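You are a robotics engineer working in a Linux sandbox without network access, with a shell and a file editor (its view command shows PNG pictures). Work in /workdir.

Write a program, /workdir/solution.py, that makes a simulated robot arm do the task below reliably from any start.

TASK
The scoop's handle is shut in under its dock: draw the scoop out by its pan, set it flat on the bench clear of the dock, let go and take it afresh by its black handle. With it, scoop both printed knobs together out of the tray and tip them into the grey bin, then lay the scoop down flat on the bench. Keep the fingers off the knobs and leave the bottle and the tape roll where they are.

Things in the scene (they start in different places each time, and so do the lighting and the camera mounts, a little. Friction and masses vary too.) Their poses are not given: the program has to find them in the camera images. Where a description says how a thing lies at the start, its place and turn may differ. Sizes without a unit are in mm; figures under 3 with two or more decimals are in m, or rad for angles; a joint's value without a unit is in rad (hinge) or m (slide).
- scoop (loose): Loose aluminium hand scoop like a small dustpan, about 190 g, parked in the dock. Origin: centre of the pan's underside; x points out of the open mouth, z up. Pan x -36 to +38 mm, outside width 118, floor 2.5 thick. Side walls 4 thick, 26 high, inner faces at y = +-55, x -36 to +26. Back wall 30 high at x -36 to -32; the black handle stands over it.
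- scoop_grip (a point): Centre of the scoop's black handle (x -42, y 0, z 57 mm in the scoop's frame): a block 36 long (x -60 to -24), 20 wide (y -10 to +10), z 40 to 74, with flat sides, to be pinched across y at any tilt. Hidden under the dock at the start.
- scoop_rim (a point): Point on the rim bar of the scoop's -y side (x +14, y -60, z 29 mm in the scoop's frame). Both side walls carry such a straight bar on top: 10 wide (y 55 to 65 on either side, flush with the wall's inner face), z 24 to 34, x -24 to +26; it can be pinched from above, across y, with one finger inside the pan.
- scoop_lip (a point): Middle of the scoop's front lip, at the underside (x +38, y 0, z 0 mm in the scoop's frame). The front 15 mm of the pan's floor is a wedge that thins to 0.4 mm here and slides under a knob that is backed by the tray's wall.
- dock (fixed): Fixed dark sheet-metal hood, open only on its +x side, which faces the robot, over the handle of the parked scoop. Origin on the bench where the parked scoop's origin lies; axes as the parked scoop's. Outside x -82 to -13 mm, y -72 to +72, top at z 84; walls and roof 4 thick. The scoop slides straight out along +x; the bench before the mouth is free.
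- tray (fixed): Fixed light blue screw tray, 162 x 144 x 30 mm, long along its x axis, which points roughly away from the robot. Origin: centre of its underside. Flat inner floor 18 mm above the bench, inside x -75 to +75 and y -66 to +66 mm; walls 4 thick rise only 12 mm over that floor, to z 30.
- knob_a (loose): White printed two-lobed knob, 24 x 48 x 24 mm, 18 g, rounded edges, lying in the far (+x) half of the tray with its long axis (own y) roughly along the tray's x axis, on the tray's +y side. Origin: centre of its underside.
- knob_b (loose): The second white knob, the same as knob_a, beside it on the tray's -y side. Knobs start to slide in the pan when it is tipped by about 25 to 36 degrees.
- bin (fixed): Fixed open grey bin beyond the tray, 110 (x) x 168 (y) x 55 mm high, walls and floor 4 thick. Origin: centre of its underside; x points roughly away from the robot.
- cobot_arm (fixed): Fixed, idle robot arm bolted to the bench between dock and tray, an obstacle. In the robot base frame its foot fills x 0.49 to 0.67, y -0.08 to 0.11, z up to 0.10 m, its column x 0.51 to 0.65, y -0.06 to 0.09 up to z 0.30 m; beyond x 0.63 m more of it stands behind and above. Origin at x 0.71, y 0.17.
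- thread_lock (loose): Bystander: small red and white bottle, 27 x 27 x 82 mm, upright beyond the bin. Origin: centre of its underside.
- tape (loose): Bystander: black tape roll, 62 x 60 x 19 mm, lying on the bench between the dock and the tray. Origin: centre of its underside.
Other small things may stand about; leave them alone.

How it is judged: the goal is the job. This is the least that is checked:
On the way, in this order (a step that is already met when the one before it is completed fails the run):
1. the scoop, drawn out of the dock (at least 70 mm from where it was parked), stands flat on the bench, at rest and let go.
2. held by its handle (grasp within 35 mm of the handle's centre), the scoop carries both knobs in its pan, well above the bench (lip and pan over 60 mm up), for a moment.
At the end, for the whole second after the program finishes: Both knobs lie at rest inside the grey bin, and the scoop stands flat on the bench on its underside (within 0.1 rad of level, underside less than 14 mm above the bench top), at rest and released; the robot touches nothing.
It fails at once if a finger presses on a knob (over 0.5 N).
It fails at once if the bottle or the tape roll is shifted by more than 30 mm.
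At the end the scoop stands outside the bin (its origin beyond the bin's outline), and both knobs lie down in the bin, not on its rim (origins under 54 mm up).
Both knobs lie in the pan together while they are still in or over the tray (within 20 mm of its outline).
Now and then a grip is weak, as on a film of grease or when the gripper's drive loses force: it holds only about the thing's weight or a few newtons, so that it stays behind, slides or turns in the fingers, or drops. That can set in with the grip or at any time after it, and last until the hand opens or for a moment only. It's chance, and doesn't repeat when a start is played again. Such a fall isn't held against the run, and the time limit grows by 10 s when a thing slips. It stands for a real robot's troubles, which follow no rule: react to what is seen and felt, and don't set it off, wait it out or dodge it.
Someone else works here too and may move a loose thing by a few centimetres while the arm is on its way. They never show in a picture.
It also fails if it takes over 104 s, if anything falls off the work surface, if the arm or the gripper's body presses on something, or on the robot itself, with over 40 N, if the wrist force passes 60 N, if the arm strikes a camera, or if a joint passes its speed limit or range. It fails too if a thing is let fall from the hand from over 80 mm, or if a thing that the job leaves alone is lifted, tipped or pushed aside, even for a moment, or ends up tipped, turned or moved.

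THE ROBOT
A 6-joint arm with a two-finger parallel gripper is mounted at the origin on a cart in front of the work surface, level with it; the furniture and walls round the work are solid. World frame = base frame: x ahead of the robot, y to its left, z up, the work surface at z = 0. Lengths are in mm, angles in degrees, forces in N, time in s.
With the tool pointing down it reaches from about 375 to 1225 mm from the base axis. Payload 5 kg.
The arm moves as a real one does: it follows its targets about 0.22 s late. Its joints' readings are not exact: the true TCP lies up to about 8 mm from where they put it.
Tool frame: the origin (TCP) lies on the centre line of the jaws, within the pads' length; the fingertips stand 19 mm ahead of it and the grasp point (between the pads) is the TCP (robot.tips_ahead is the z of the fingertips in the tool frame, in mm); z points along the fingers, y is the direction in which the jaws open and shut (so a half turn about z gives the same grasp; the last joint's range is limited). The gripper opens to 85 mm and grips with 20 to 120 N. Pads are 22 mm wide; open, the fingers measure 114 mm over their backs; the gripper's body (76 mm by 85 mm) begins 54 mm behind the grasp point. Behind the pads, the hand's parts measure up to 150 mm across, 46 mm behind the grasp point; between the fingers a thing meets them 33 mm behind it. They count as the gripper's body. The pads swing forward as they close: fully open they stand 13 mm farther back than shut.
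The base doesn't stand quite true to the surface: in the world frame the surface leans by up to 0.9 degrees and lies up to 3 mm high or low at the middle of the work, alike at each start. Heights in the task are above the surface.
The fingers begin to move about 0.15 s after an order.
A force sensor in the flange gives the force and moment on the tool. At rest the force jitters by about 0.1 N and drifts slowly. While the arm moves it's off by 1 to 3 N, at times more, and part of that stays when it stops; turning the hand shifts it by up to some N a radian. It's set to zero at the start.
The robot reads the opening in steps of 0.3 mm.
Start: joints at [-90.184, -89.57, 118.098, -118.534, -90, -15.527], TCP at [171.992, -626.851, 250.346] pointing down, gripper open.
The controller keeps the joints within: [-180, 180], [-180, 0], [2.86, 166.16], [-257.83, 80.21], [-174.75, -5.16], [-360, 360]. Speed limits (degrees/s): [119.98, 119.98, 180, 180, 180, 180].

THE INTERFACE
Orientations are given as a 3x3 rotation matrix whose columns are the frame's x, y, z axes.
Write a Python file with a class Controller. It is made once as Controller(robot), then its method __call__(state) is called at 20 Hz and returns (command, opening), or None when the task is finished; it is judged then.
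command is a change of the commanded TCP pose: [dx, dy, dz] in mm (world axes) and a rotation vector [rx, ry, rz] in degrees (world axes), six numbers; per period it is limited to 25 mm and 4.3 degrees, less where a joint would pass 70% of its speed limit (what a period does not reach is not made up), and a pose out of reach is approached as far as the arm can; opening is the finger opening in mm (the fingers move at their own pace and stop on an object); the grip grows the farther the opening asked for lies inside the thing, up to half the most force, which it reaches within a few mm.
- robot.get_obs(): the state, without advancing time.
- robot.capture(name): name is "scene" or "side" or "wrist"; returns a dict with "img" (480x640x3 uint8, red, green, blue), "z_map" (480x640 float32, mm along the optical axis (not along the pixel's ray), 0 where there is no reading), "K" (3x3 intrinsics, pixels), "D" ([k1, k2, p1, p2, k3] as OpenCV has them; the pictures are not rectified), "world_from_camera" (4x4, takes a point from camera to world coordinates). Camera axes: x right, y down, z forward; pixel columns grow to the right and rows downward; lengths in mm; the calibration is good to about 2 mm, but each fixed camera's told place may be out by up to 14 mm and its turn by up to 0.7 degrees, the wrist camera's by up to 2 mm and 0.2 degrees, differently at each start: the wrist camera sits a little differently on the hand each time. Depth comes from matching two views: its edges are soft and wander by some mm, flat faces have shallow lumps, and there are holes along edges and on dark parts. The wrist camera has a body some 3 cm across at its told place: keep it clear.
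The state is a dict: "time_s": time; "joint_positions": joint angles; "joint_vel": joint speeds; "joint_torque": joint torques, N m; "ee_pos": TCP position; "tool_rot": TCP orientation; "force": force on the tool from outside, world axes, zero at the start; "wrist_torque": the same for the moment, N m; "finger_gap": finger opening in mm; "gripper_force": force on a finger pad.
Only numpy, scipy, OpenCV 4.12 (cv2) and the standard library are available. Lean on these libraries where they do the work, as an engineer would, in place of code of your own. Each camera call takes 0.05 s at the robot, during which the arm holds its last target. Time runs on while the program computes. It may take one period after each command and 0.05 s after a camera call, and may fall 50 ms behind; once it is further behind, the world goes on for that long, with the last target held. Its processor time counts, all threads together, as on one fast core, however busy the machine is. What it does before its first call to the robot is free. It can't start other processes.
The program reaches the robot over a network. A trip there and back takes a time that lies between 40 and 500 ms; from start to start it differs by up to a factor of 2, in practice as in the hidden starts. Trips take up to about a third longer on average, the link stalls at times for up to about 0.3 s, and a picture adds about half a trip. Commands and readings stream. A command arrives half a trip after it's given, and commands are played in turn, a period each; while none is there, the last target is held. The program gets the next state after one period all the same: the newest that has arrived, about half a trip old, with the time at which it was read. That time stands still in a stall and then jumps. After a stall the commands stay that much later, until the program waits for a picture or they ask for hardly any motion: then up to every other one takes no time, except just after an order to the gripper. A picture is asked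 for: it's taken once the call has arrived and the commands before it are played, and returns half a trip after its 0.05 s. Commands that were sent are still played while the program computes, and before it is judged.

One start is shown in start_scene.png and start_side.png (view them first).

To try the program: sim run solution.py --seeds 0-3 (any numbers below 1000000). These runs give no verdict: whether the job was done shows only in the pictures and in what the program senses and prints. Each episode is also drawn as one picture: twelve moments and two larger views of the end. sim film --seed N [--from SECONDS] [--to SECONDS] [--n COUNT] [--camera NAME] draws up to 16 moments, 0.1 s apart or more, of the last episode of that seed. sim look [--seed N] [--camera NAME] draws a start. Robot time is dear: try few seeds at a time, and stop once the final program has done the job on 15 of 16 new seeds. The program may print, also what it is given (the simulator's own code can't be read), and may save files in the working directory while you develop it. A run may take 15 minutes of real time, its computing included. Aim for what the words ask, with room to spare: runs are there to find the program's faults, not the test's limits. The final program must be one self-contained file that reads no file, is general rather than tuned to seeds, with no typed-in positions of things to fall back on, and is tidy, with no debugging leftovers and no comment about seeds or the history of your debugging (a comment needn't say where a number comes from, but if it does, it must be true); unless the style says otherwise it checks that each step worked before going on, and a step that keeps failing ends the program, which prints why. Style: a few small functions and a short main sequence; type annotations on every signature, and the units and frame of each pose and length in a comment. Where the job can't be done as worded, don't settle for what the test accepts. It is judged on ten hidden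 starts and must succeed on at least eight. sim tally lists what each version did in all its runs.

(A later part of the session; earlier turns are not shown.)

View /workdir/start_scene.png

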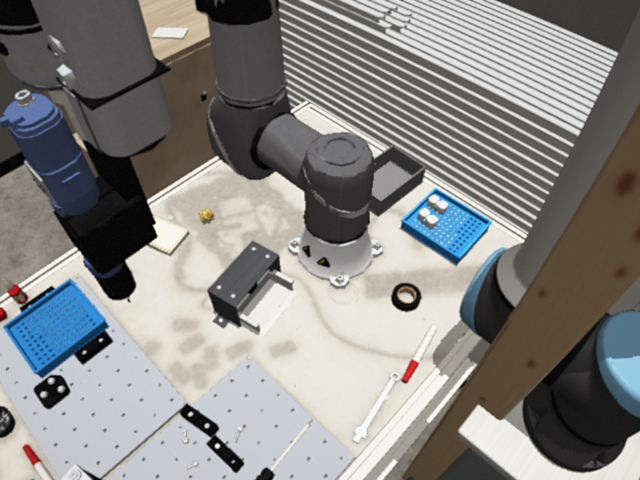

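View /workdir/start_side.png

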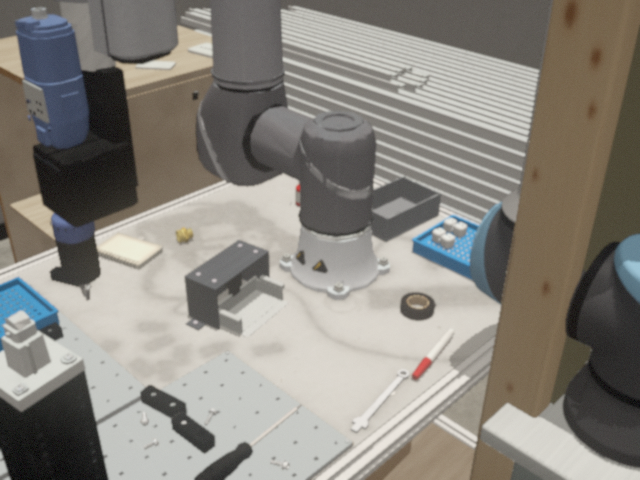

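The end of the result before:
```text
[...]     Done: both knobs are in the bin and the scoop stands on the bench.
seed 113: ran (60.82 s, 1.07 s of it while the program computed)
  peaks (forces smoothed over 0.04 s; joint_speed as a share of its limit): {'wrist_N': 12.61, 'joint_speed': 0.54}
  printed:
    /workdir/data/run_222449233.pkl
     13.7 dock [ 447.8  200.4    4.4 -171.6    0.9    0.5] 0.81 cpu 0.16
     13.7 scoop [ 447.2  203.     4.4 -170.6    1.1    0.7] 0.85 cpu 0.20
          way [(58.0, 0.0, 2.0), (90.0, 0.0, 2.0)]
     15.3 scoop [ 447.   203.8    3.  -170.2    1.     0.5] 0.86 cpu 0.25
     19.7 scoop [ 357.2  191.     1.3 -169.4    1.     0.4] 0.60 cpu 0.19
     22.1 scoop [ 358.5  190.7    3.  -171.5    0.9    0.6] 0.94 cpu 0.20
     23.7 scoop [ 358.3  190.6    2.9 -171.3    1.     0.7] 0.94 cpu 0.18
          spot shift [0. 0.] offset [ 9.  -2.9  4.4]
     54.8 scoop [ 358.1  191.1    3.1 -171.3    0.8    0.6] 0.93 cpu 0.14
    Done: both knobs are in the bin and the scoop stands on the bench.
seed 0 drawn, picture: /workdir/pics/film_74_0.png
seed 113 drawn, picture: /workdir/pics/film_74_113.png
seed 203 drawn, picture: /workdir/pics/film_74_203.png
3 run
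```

```bash
cd /workdir; python3 - <<'E'
import ast,re
src=open('solution.py').read();t=ast.parse(src)
for n in ast.walk(t):
    if isinstance(n,ast.FunctionDef):
        if n.returns is None or any(a.annotation is None and a.arg!='self' for a in n.args.args): print('unannotated',n.name)
names=[n.name for n in t.body if isinstance(n,(ast.FunctionDef,ast.ClassDef))]+re.findall(r'^([A-Z_]+) =',src,re.M)
print('unused',[n for n in names if len(re.findall(r'\b'+n+r'\b',src))<2],len(src.splitlines()),max(map(len,src.splitlines())))
E
(sim run solution.py --seeds 300-307; sim run solution.py --seeds 308-315) | grep -v "drawn\|printed" | sed 's/(forces.*limit)//'; python3 - <<'E'
import cv2,glob,numpy as np
for k,r in enumerate((range(300,308),range(308,316))):
    ims=[]
    for s in r:
        im=cv2.imread(glob.glob('pics/film_*_%d.png'%s)[0])[675:];im=cv2.resize(im,(960,360),interpolation=cv2.INTER_AREA);cv2.putText(im,str(s),(5,50),0,1,(0,0,255),2);ims.append(im)
    cv2.imwrite('pics/end%d.png'%k,np.vstack([np.hstack(ims[i:i+2]) for i in range(0,8,2)]))
E
```

View /workdir/pics/end0.png

View /workdir/pics/end1.png

```text
unused ['Controller'] 742 106
seed 300: ran (60.33 s, 0.95 s of it while the program computed)
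  peaks : {'wrist_N': 6.32, 'joint_speed': 0.54}
    Done: both knobs are in the bin and the scoop stands on the bench.
seed 301: ran (48.41 s, 0.92 s of it while the program computed)
  peaks : {'wrist_N': 7.01, 'joint_speed': 0.52}
    The scoop stayed behind; drawing it again.
    The scoop stayed behind; drawing it again.
    The scoop stayed behind; drawing it again.
    Stopped: the scoop does not come out of its dock.
seed 302: ran (58.75 s, 1.11 s of it while the program computed)
  peaks : {'wrist_N': 6.31, 'joint_speed': 0.55}
    Done: both knobs are in the bin and the scoop stands on the bench.
seed 303: ran (66.31 s, 1.29 s of it while the program computed)
  peaks : {'wrist_N': 8.73, 'joint_speed': 0.55}
    The scoop stayed behind; drawing it again.
    Done: both knobs are in the bin and the scoop stands on the bench.
seed 304: ran (59.53 s, 1.06 s of it while the program computed)
  peaks : {'wrist_N': 7.96, 'joint_speed': 0.56}
    Done: both knobs are in the bin and the scoop stands on the bench.
seed 305: ran (58.82 s, 1.08 s of it while the program computed)
  peaks : {'wrist_N': 9.5, 'joint_speed': 0.53}
    Done: both knobs are in the bin and the scoop stands on the bench.
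seed 306: ran (60.47 s, 1.27 s of it while the program computed)
  peaks : {'wrist_N': 9.72, 'joint_speed': 0.59}
    Done: both knobs are in the bin and the scoop stands on the bench.
seed 307: ran (67.45 s, 1.38 s of it while the program computed)
  peaks : {'wrist_N': 24.26, 'joint_speed': 0.52}
    The scoop stayed behind; drawing it again.
    Done: both knobs are in the bin and the scoop stands on the bench.
8 run
seed 308: ran (60.88 s, 1.09 s of it while the program computed)
  peaks : {'wrist_N': 7.52, 'joint_speed': 0.54}
    Done: both knobs are in the bin and the scoop stands on the bench.
seed 309: ran (59.87 s, 1.09 s of it while the program computed)
  peaks : {'wrist_N': 9.2, 'joint_speed': 0.55}
    Done: both knobs are in the bin and the scoop stands on the bench.
seed 310: ran (59.78 s, 1.03 s of it while the program computed)
  peaks : {'wrist_N': 7.08, 'joint_speed': 0.53}
    Done: both knobs are in the bin and the scoop stands on the bench.
seed 311: ran (59.6 s, 1.09 s of it while the program computed)
  peaks : {'wrist_N': 7.96, 'joint_speed': 0.59}
    Done: both knobs are in the bin and the scoop stands on the bench.
seed 312: ran (59.8 s, 0.96 s of it while the program computed)
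  peaks : {'wrist_N': 8.16, 'joint_speed': 0.59}
    Done: both knobs are in the bin and the scoop stands on the bench.
seed 313: ran (57.82 s, 1.0 s of it while the program computed)
  peaks : {'wrist_N': 7.86, 'joint_speed': 0.54}
    Done: both knobs are in the bin and the scoop stands on the bench.
seed 314: ran (57.1 s, 1.0 s of it while the program computed)
  peaks : {'wrist_N': 6.47, 'joint_speed': 0.54}
    Done: both knobs are in the bin and the scoop stands on the bench.
seed 315: ran (59.4 s, 1.04 s of it while the program computed)
  peaks : {'wrist_N': 10.64, 'joint_speed': 0.54}
    Done: both knobs are in the bin and the scoop stands on the bench.
8 run
```

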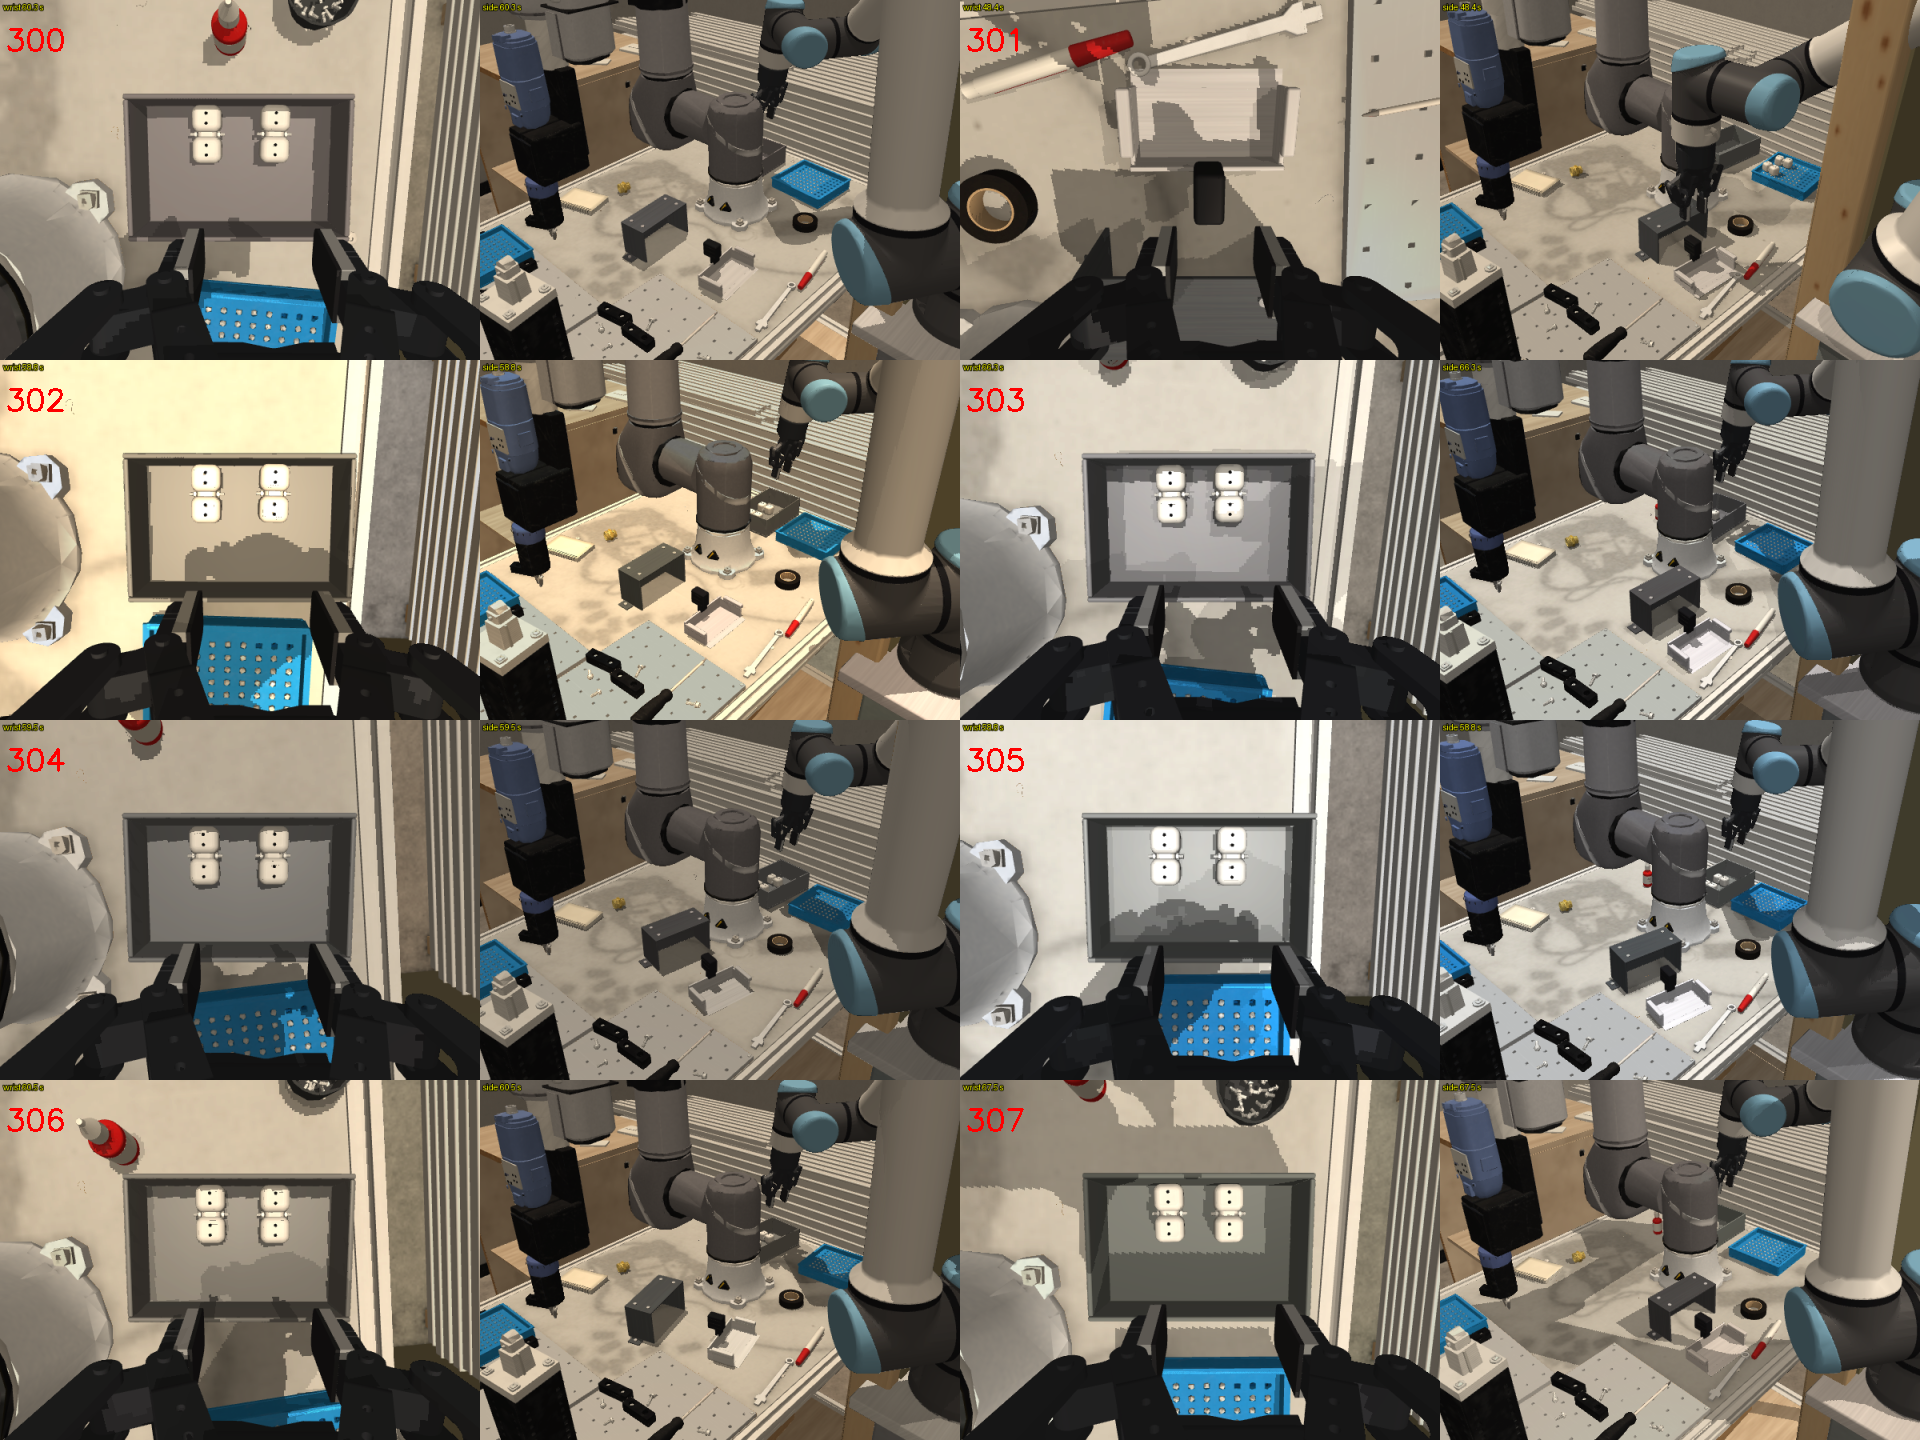

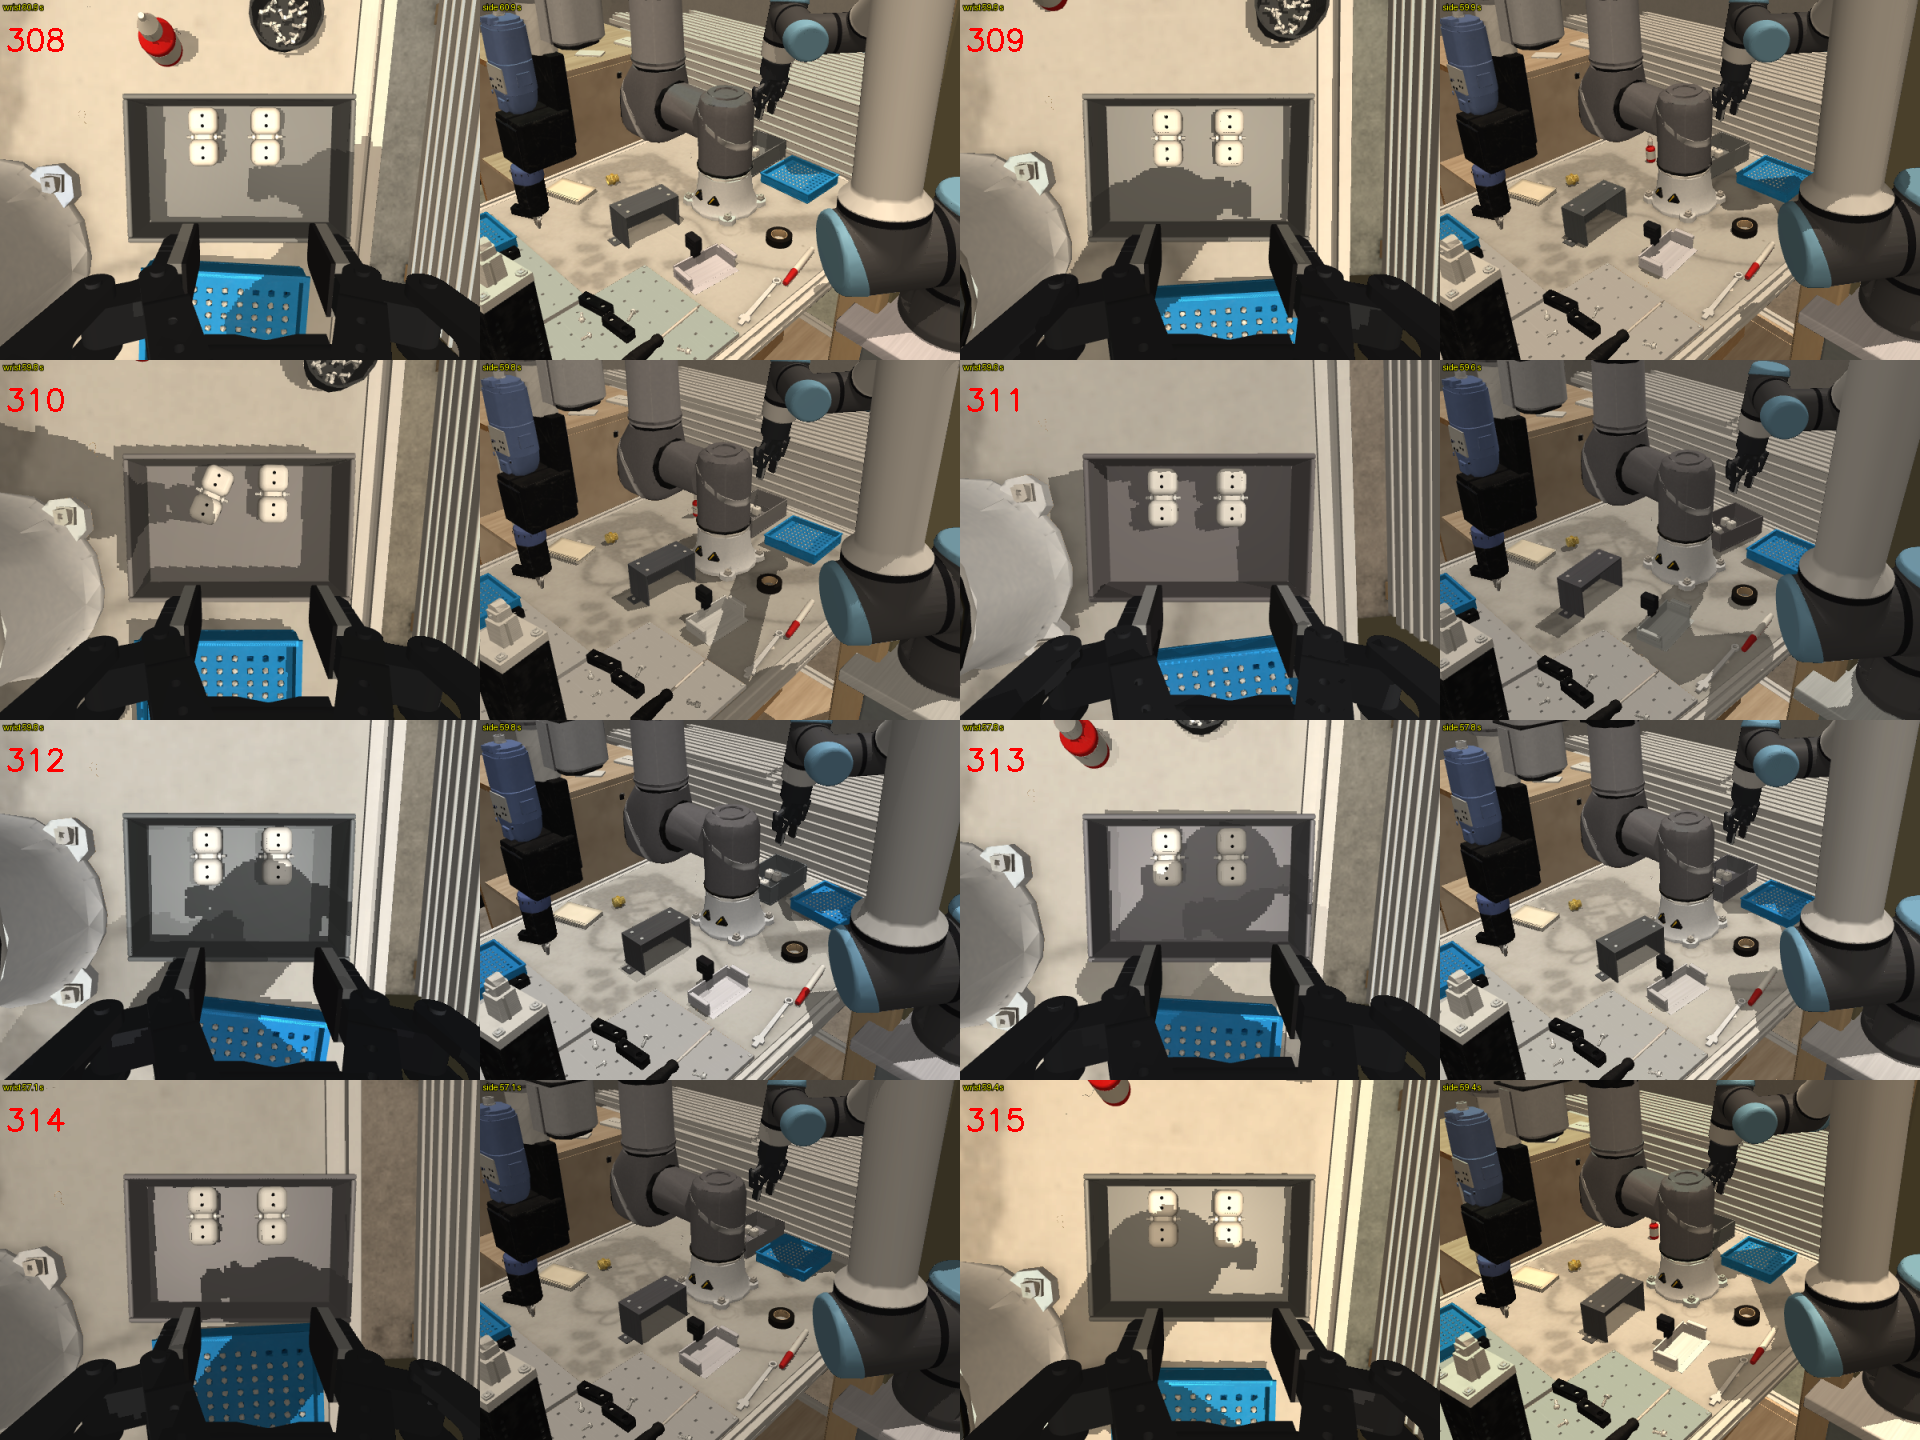

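```bash
cd /workdir; sim film --seed 303 --from 17 --to 29 --n 8 --camera wrist; sim film --seed 307 --from 17 --to 29 --n 8 --camera wrist; python3 - <<'E'
import cv2,glob,numpy as np
cv2.imwrite('pics/w.png',np.vstack([cv2.imread(glob.glob('pics/part_*_%d.png'%s)[0]) for s in (303,307)]))
E
sim tally | tail -25; rm -rf data/*.pkl
```

View /workdir/pics/w.png

```text
picture: /workdir/pics/part_6_303.png
picture: /workdir/pics/part_7_307.png
versions 1-12: 21 runs
version 13, dev/dbg.py: 1 runs, on seeds 8; peak wrist force 8 N, highest fall 6 mm, largest shift of a thing to be left alone 0 mm
version 14, dev/dbg.py: 6 runs, on seeds 10-15; peak wrist force 21 N, highest fall 1 mm, largest shift of a thing to be left alone 0 mm
version 15, dev/dbg.py: 1 runs, on seeds 11; peak wrist force 7 N, highest fall 2 mm, largest shift of a thing to be left alone 0 mm
version 16, solution.py: 16 runs, on seeds 100-115; peak wrist force 21 N, highest fall 2 mm, largest shift of a thing to be left alone 0 mm
version 17, dev/dbg.py: 1 runs, on seeds 111; peak wrist force 19 N, highest fall 1 mm, largest shift of a thing to be left alone 0 mm
version 18, dev/dbg.py: 3 runs, on seeds 0,5,111; peak wrist force 16 N, highest fall 1 mm, largest shift of a thing to be left alone 0 mm
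version 19, solution.py: 16 runs, on seeds 200-215; peak wrist force 66 N, highest fall 1 mm, largest shift of a thing to be left alone 0 mm
version 20, dev/dbg.py: 3 runs, on seeds 201,203-204; peak wrist force 2 N, highest fall 0 mm, largest shift of a thing to be left alone 0 mm
version 21, dev/dbg.py: 2 runs, on seeds 203-204; peak wrist force 36 N, highest fall 1 mm, largest shift of a thing to be left alone 0 mm
version 22, dev/dbg.py: 1 runs, on seeds 201; peak wrist force 8 N, highest fall 2 mm, largest shift of a thing to be left alone 0 mm
version 23, dev/dbg.py: 3 runs, on seeds 0,113,203; peak wrist force 18 N, highest fall 1 mm, largest shift of a thing to be left alone 0 mm
version 24, solution.py as it stands: 16 runs, on seeds 300-315; peak wrist force 24 N, highest fall 1 mm, largest shift of a thing to be left alone 0 mm
```

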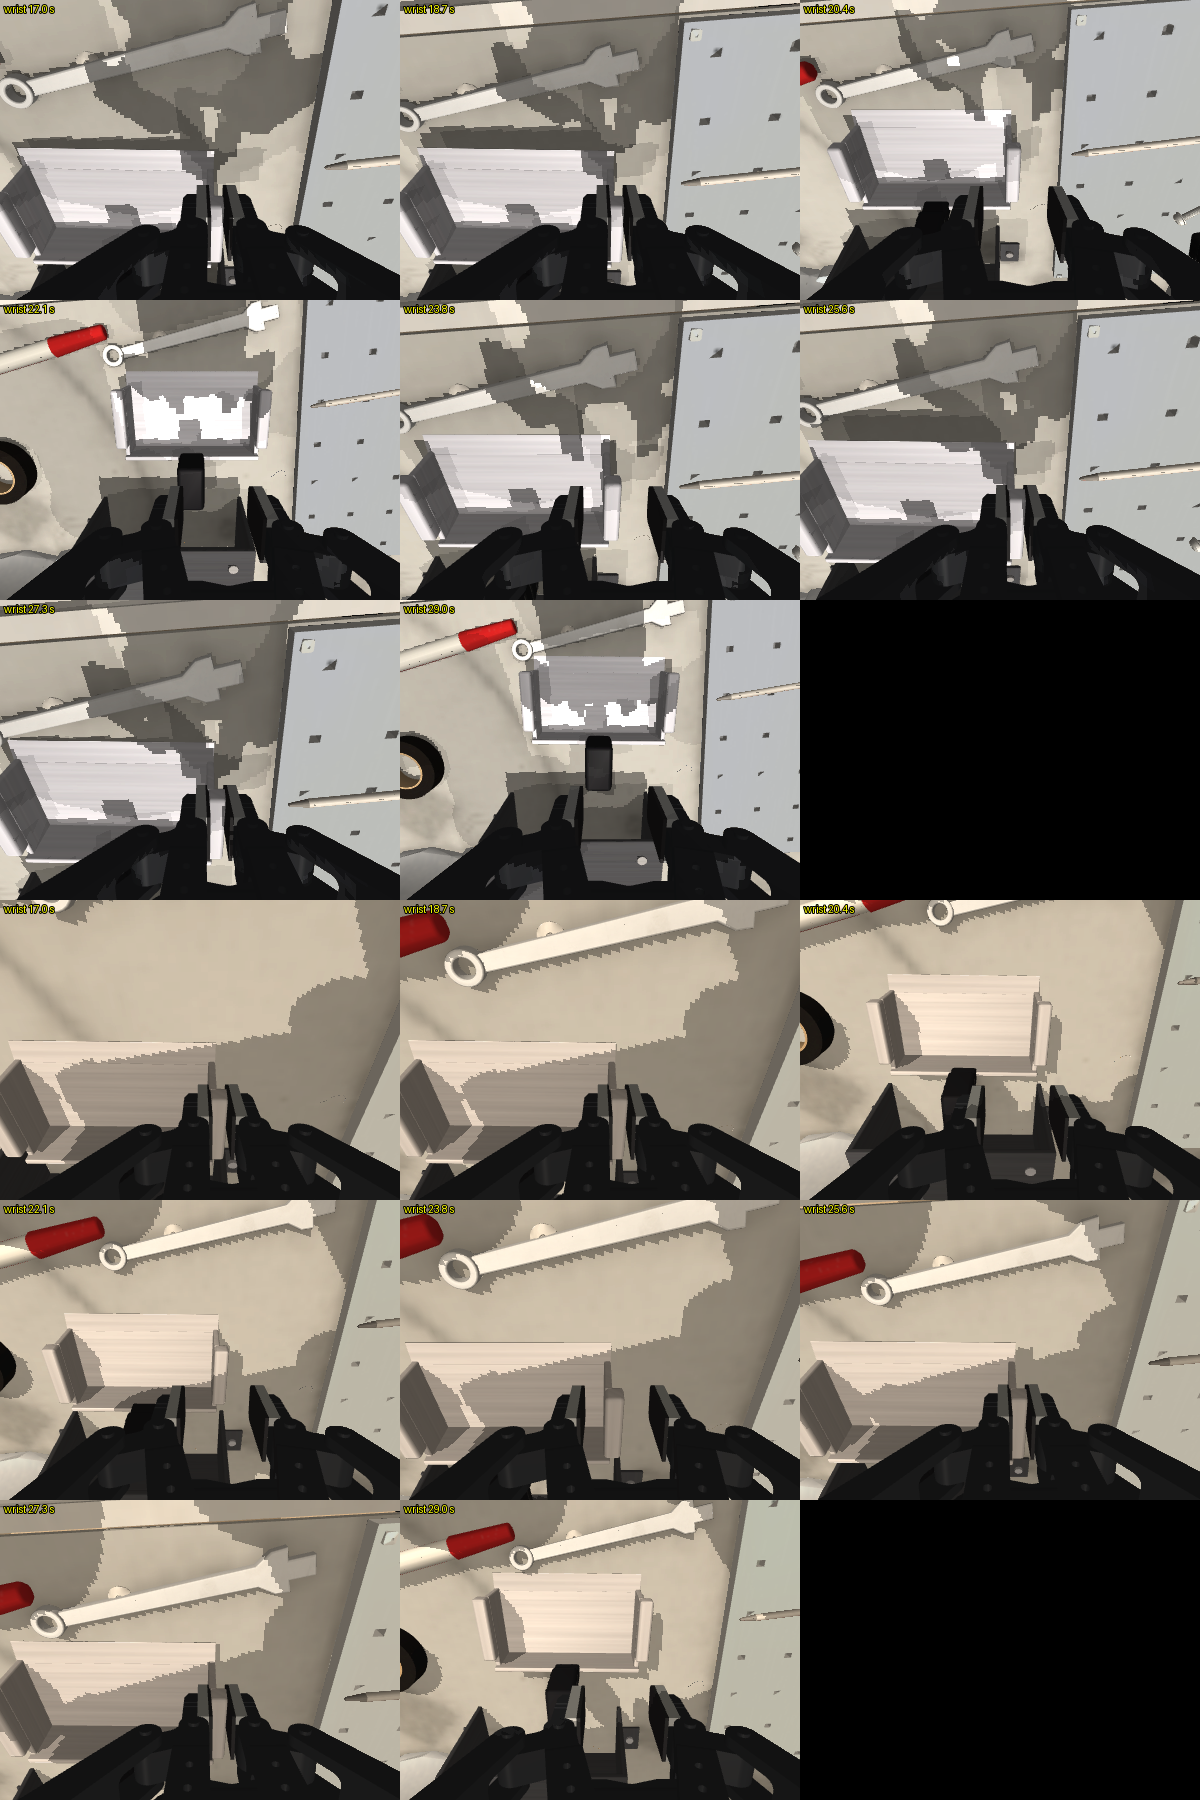

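```bash
cd /workdir && python -m py_compile solution.py && wc -l solution.py && grep -niE "seed|debug|open\(|imwrite|np\.save|np\.load" solution.py; sim tally | tail -40
```

```text
742 solution.py
versions 1-12: 21 runs
version 13, dev/dbg.py: 1 runs, on seeds 8; peak wrist force 8 N, highest fall 6 mm, largest shift of a thing to be left alone 0 mm
version 14, dev/dbg.py: 6 runs, on seeds 10-15; peak wrist force 21 N, highest fall 1 mm, largest shift of a thing to be left alone 0 mm
version 15, dev/dbg.py: 1 runs, on seeds 11; peak wrist force 7 N, highest fall 2 mm, largest shift of a thing to be left alone 0 mm
version 16, solution.py: 16 runs, on seeds 100-115; peak wrist force 21 N, highest fall 2 mm, largest shift of a thing to be left alone 0 mm
version 17, dev/dbg.py: 1 runs, on seeds 111; peak wrist force 19 N, highest fall 1 mm, largest shift of a thing to be left alone 0 mm
version 18, dev/dbg.py: 3 runs, on seeds 0,5,111; peak wrist force 16 N, highest fall 1 mm, largest shift of a thing to be left alone 0 mm
version 19, solution.py: 16 runs, on seeds 200-215; peak wrist force 66 N, highest fall 1 mm, largest shift of a thing to be left alone 0 mm
version 20, dev/dbg.py: 3 runs, on seeds 201,203-204; peak wrist force 2 N, highest fall 0 mm, largest shift of a thing to be left alone 0 mm
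version 21, dev/dbg.py: 2 runs, on seeds 203-204; peak wrist force 36 N, highest fall 1 mm, largest shift of a thing to be left alone 0 mm
version 22, dev/dbg.py: 1 runs, on seeds 201; peak wrist force 8 N, highest fall 2 mm, largest shift of a thing to be left alone 0 mm
version 23, dev/dbg.py: 3 runs, on seeds 0,113,203; peak wrist force 18 N, highest fall 1 mm, largest shift of a thing to be left alone 0 mm
version 24, solution.py as it stands: 16 runs, on seeds 300-315; peak wrist force 24 N, highest fall 1 mm, largest shift of a thing to be left alone 0 mm
```

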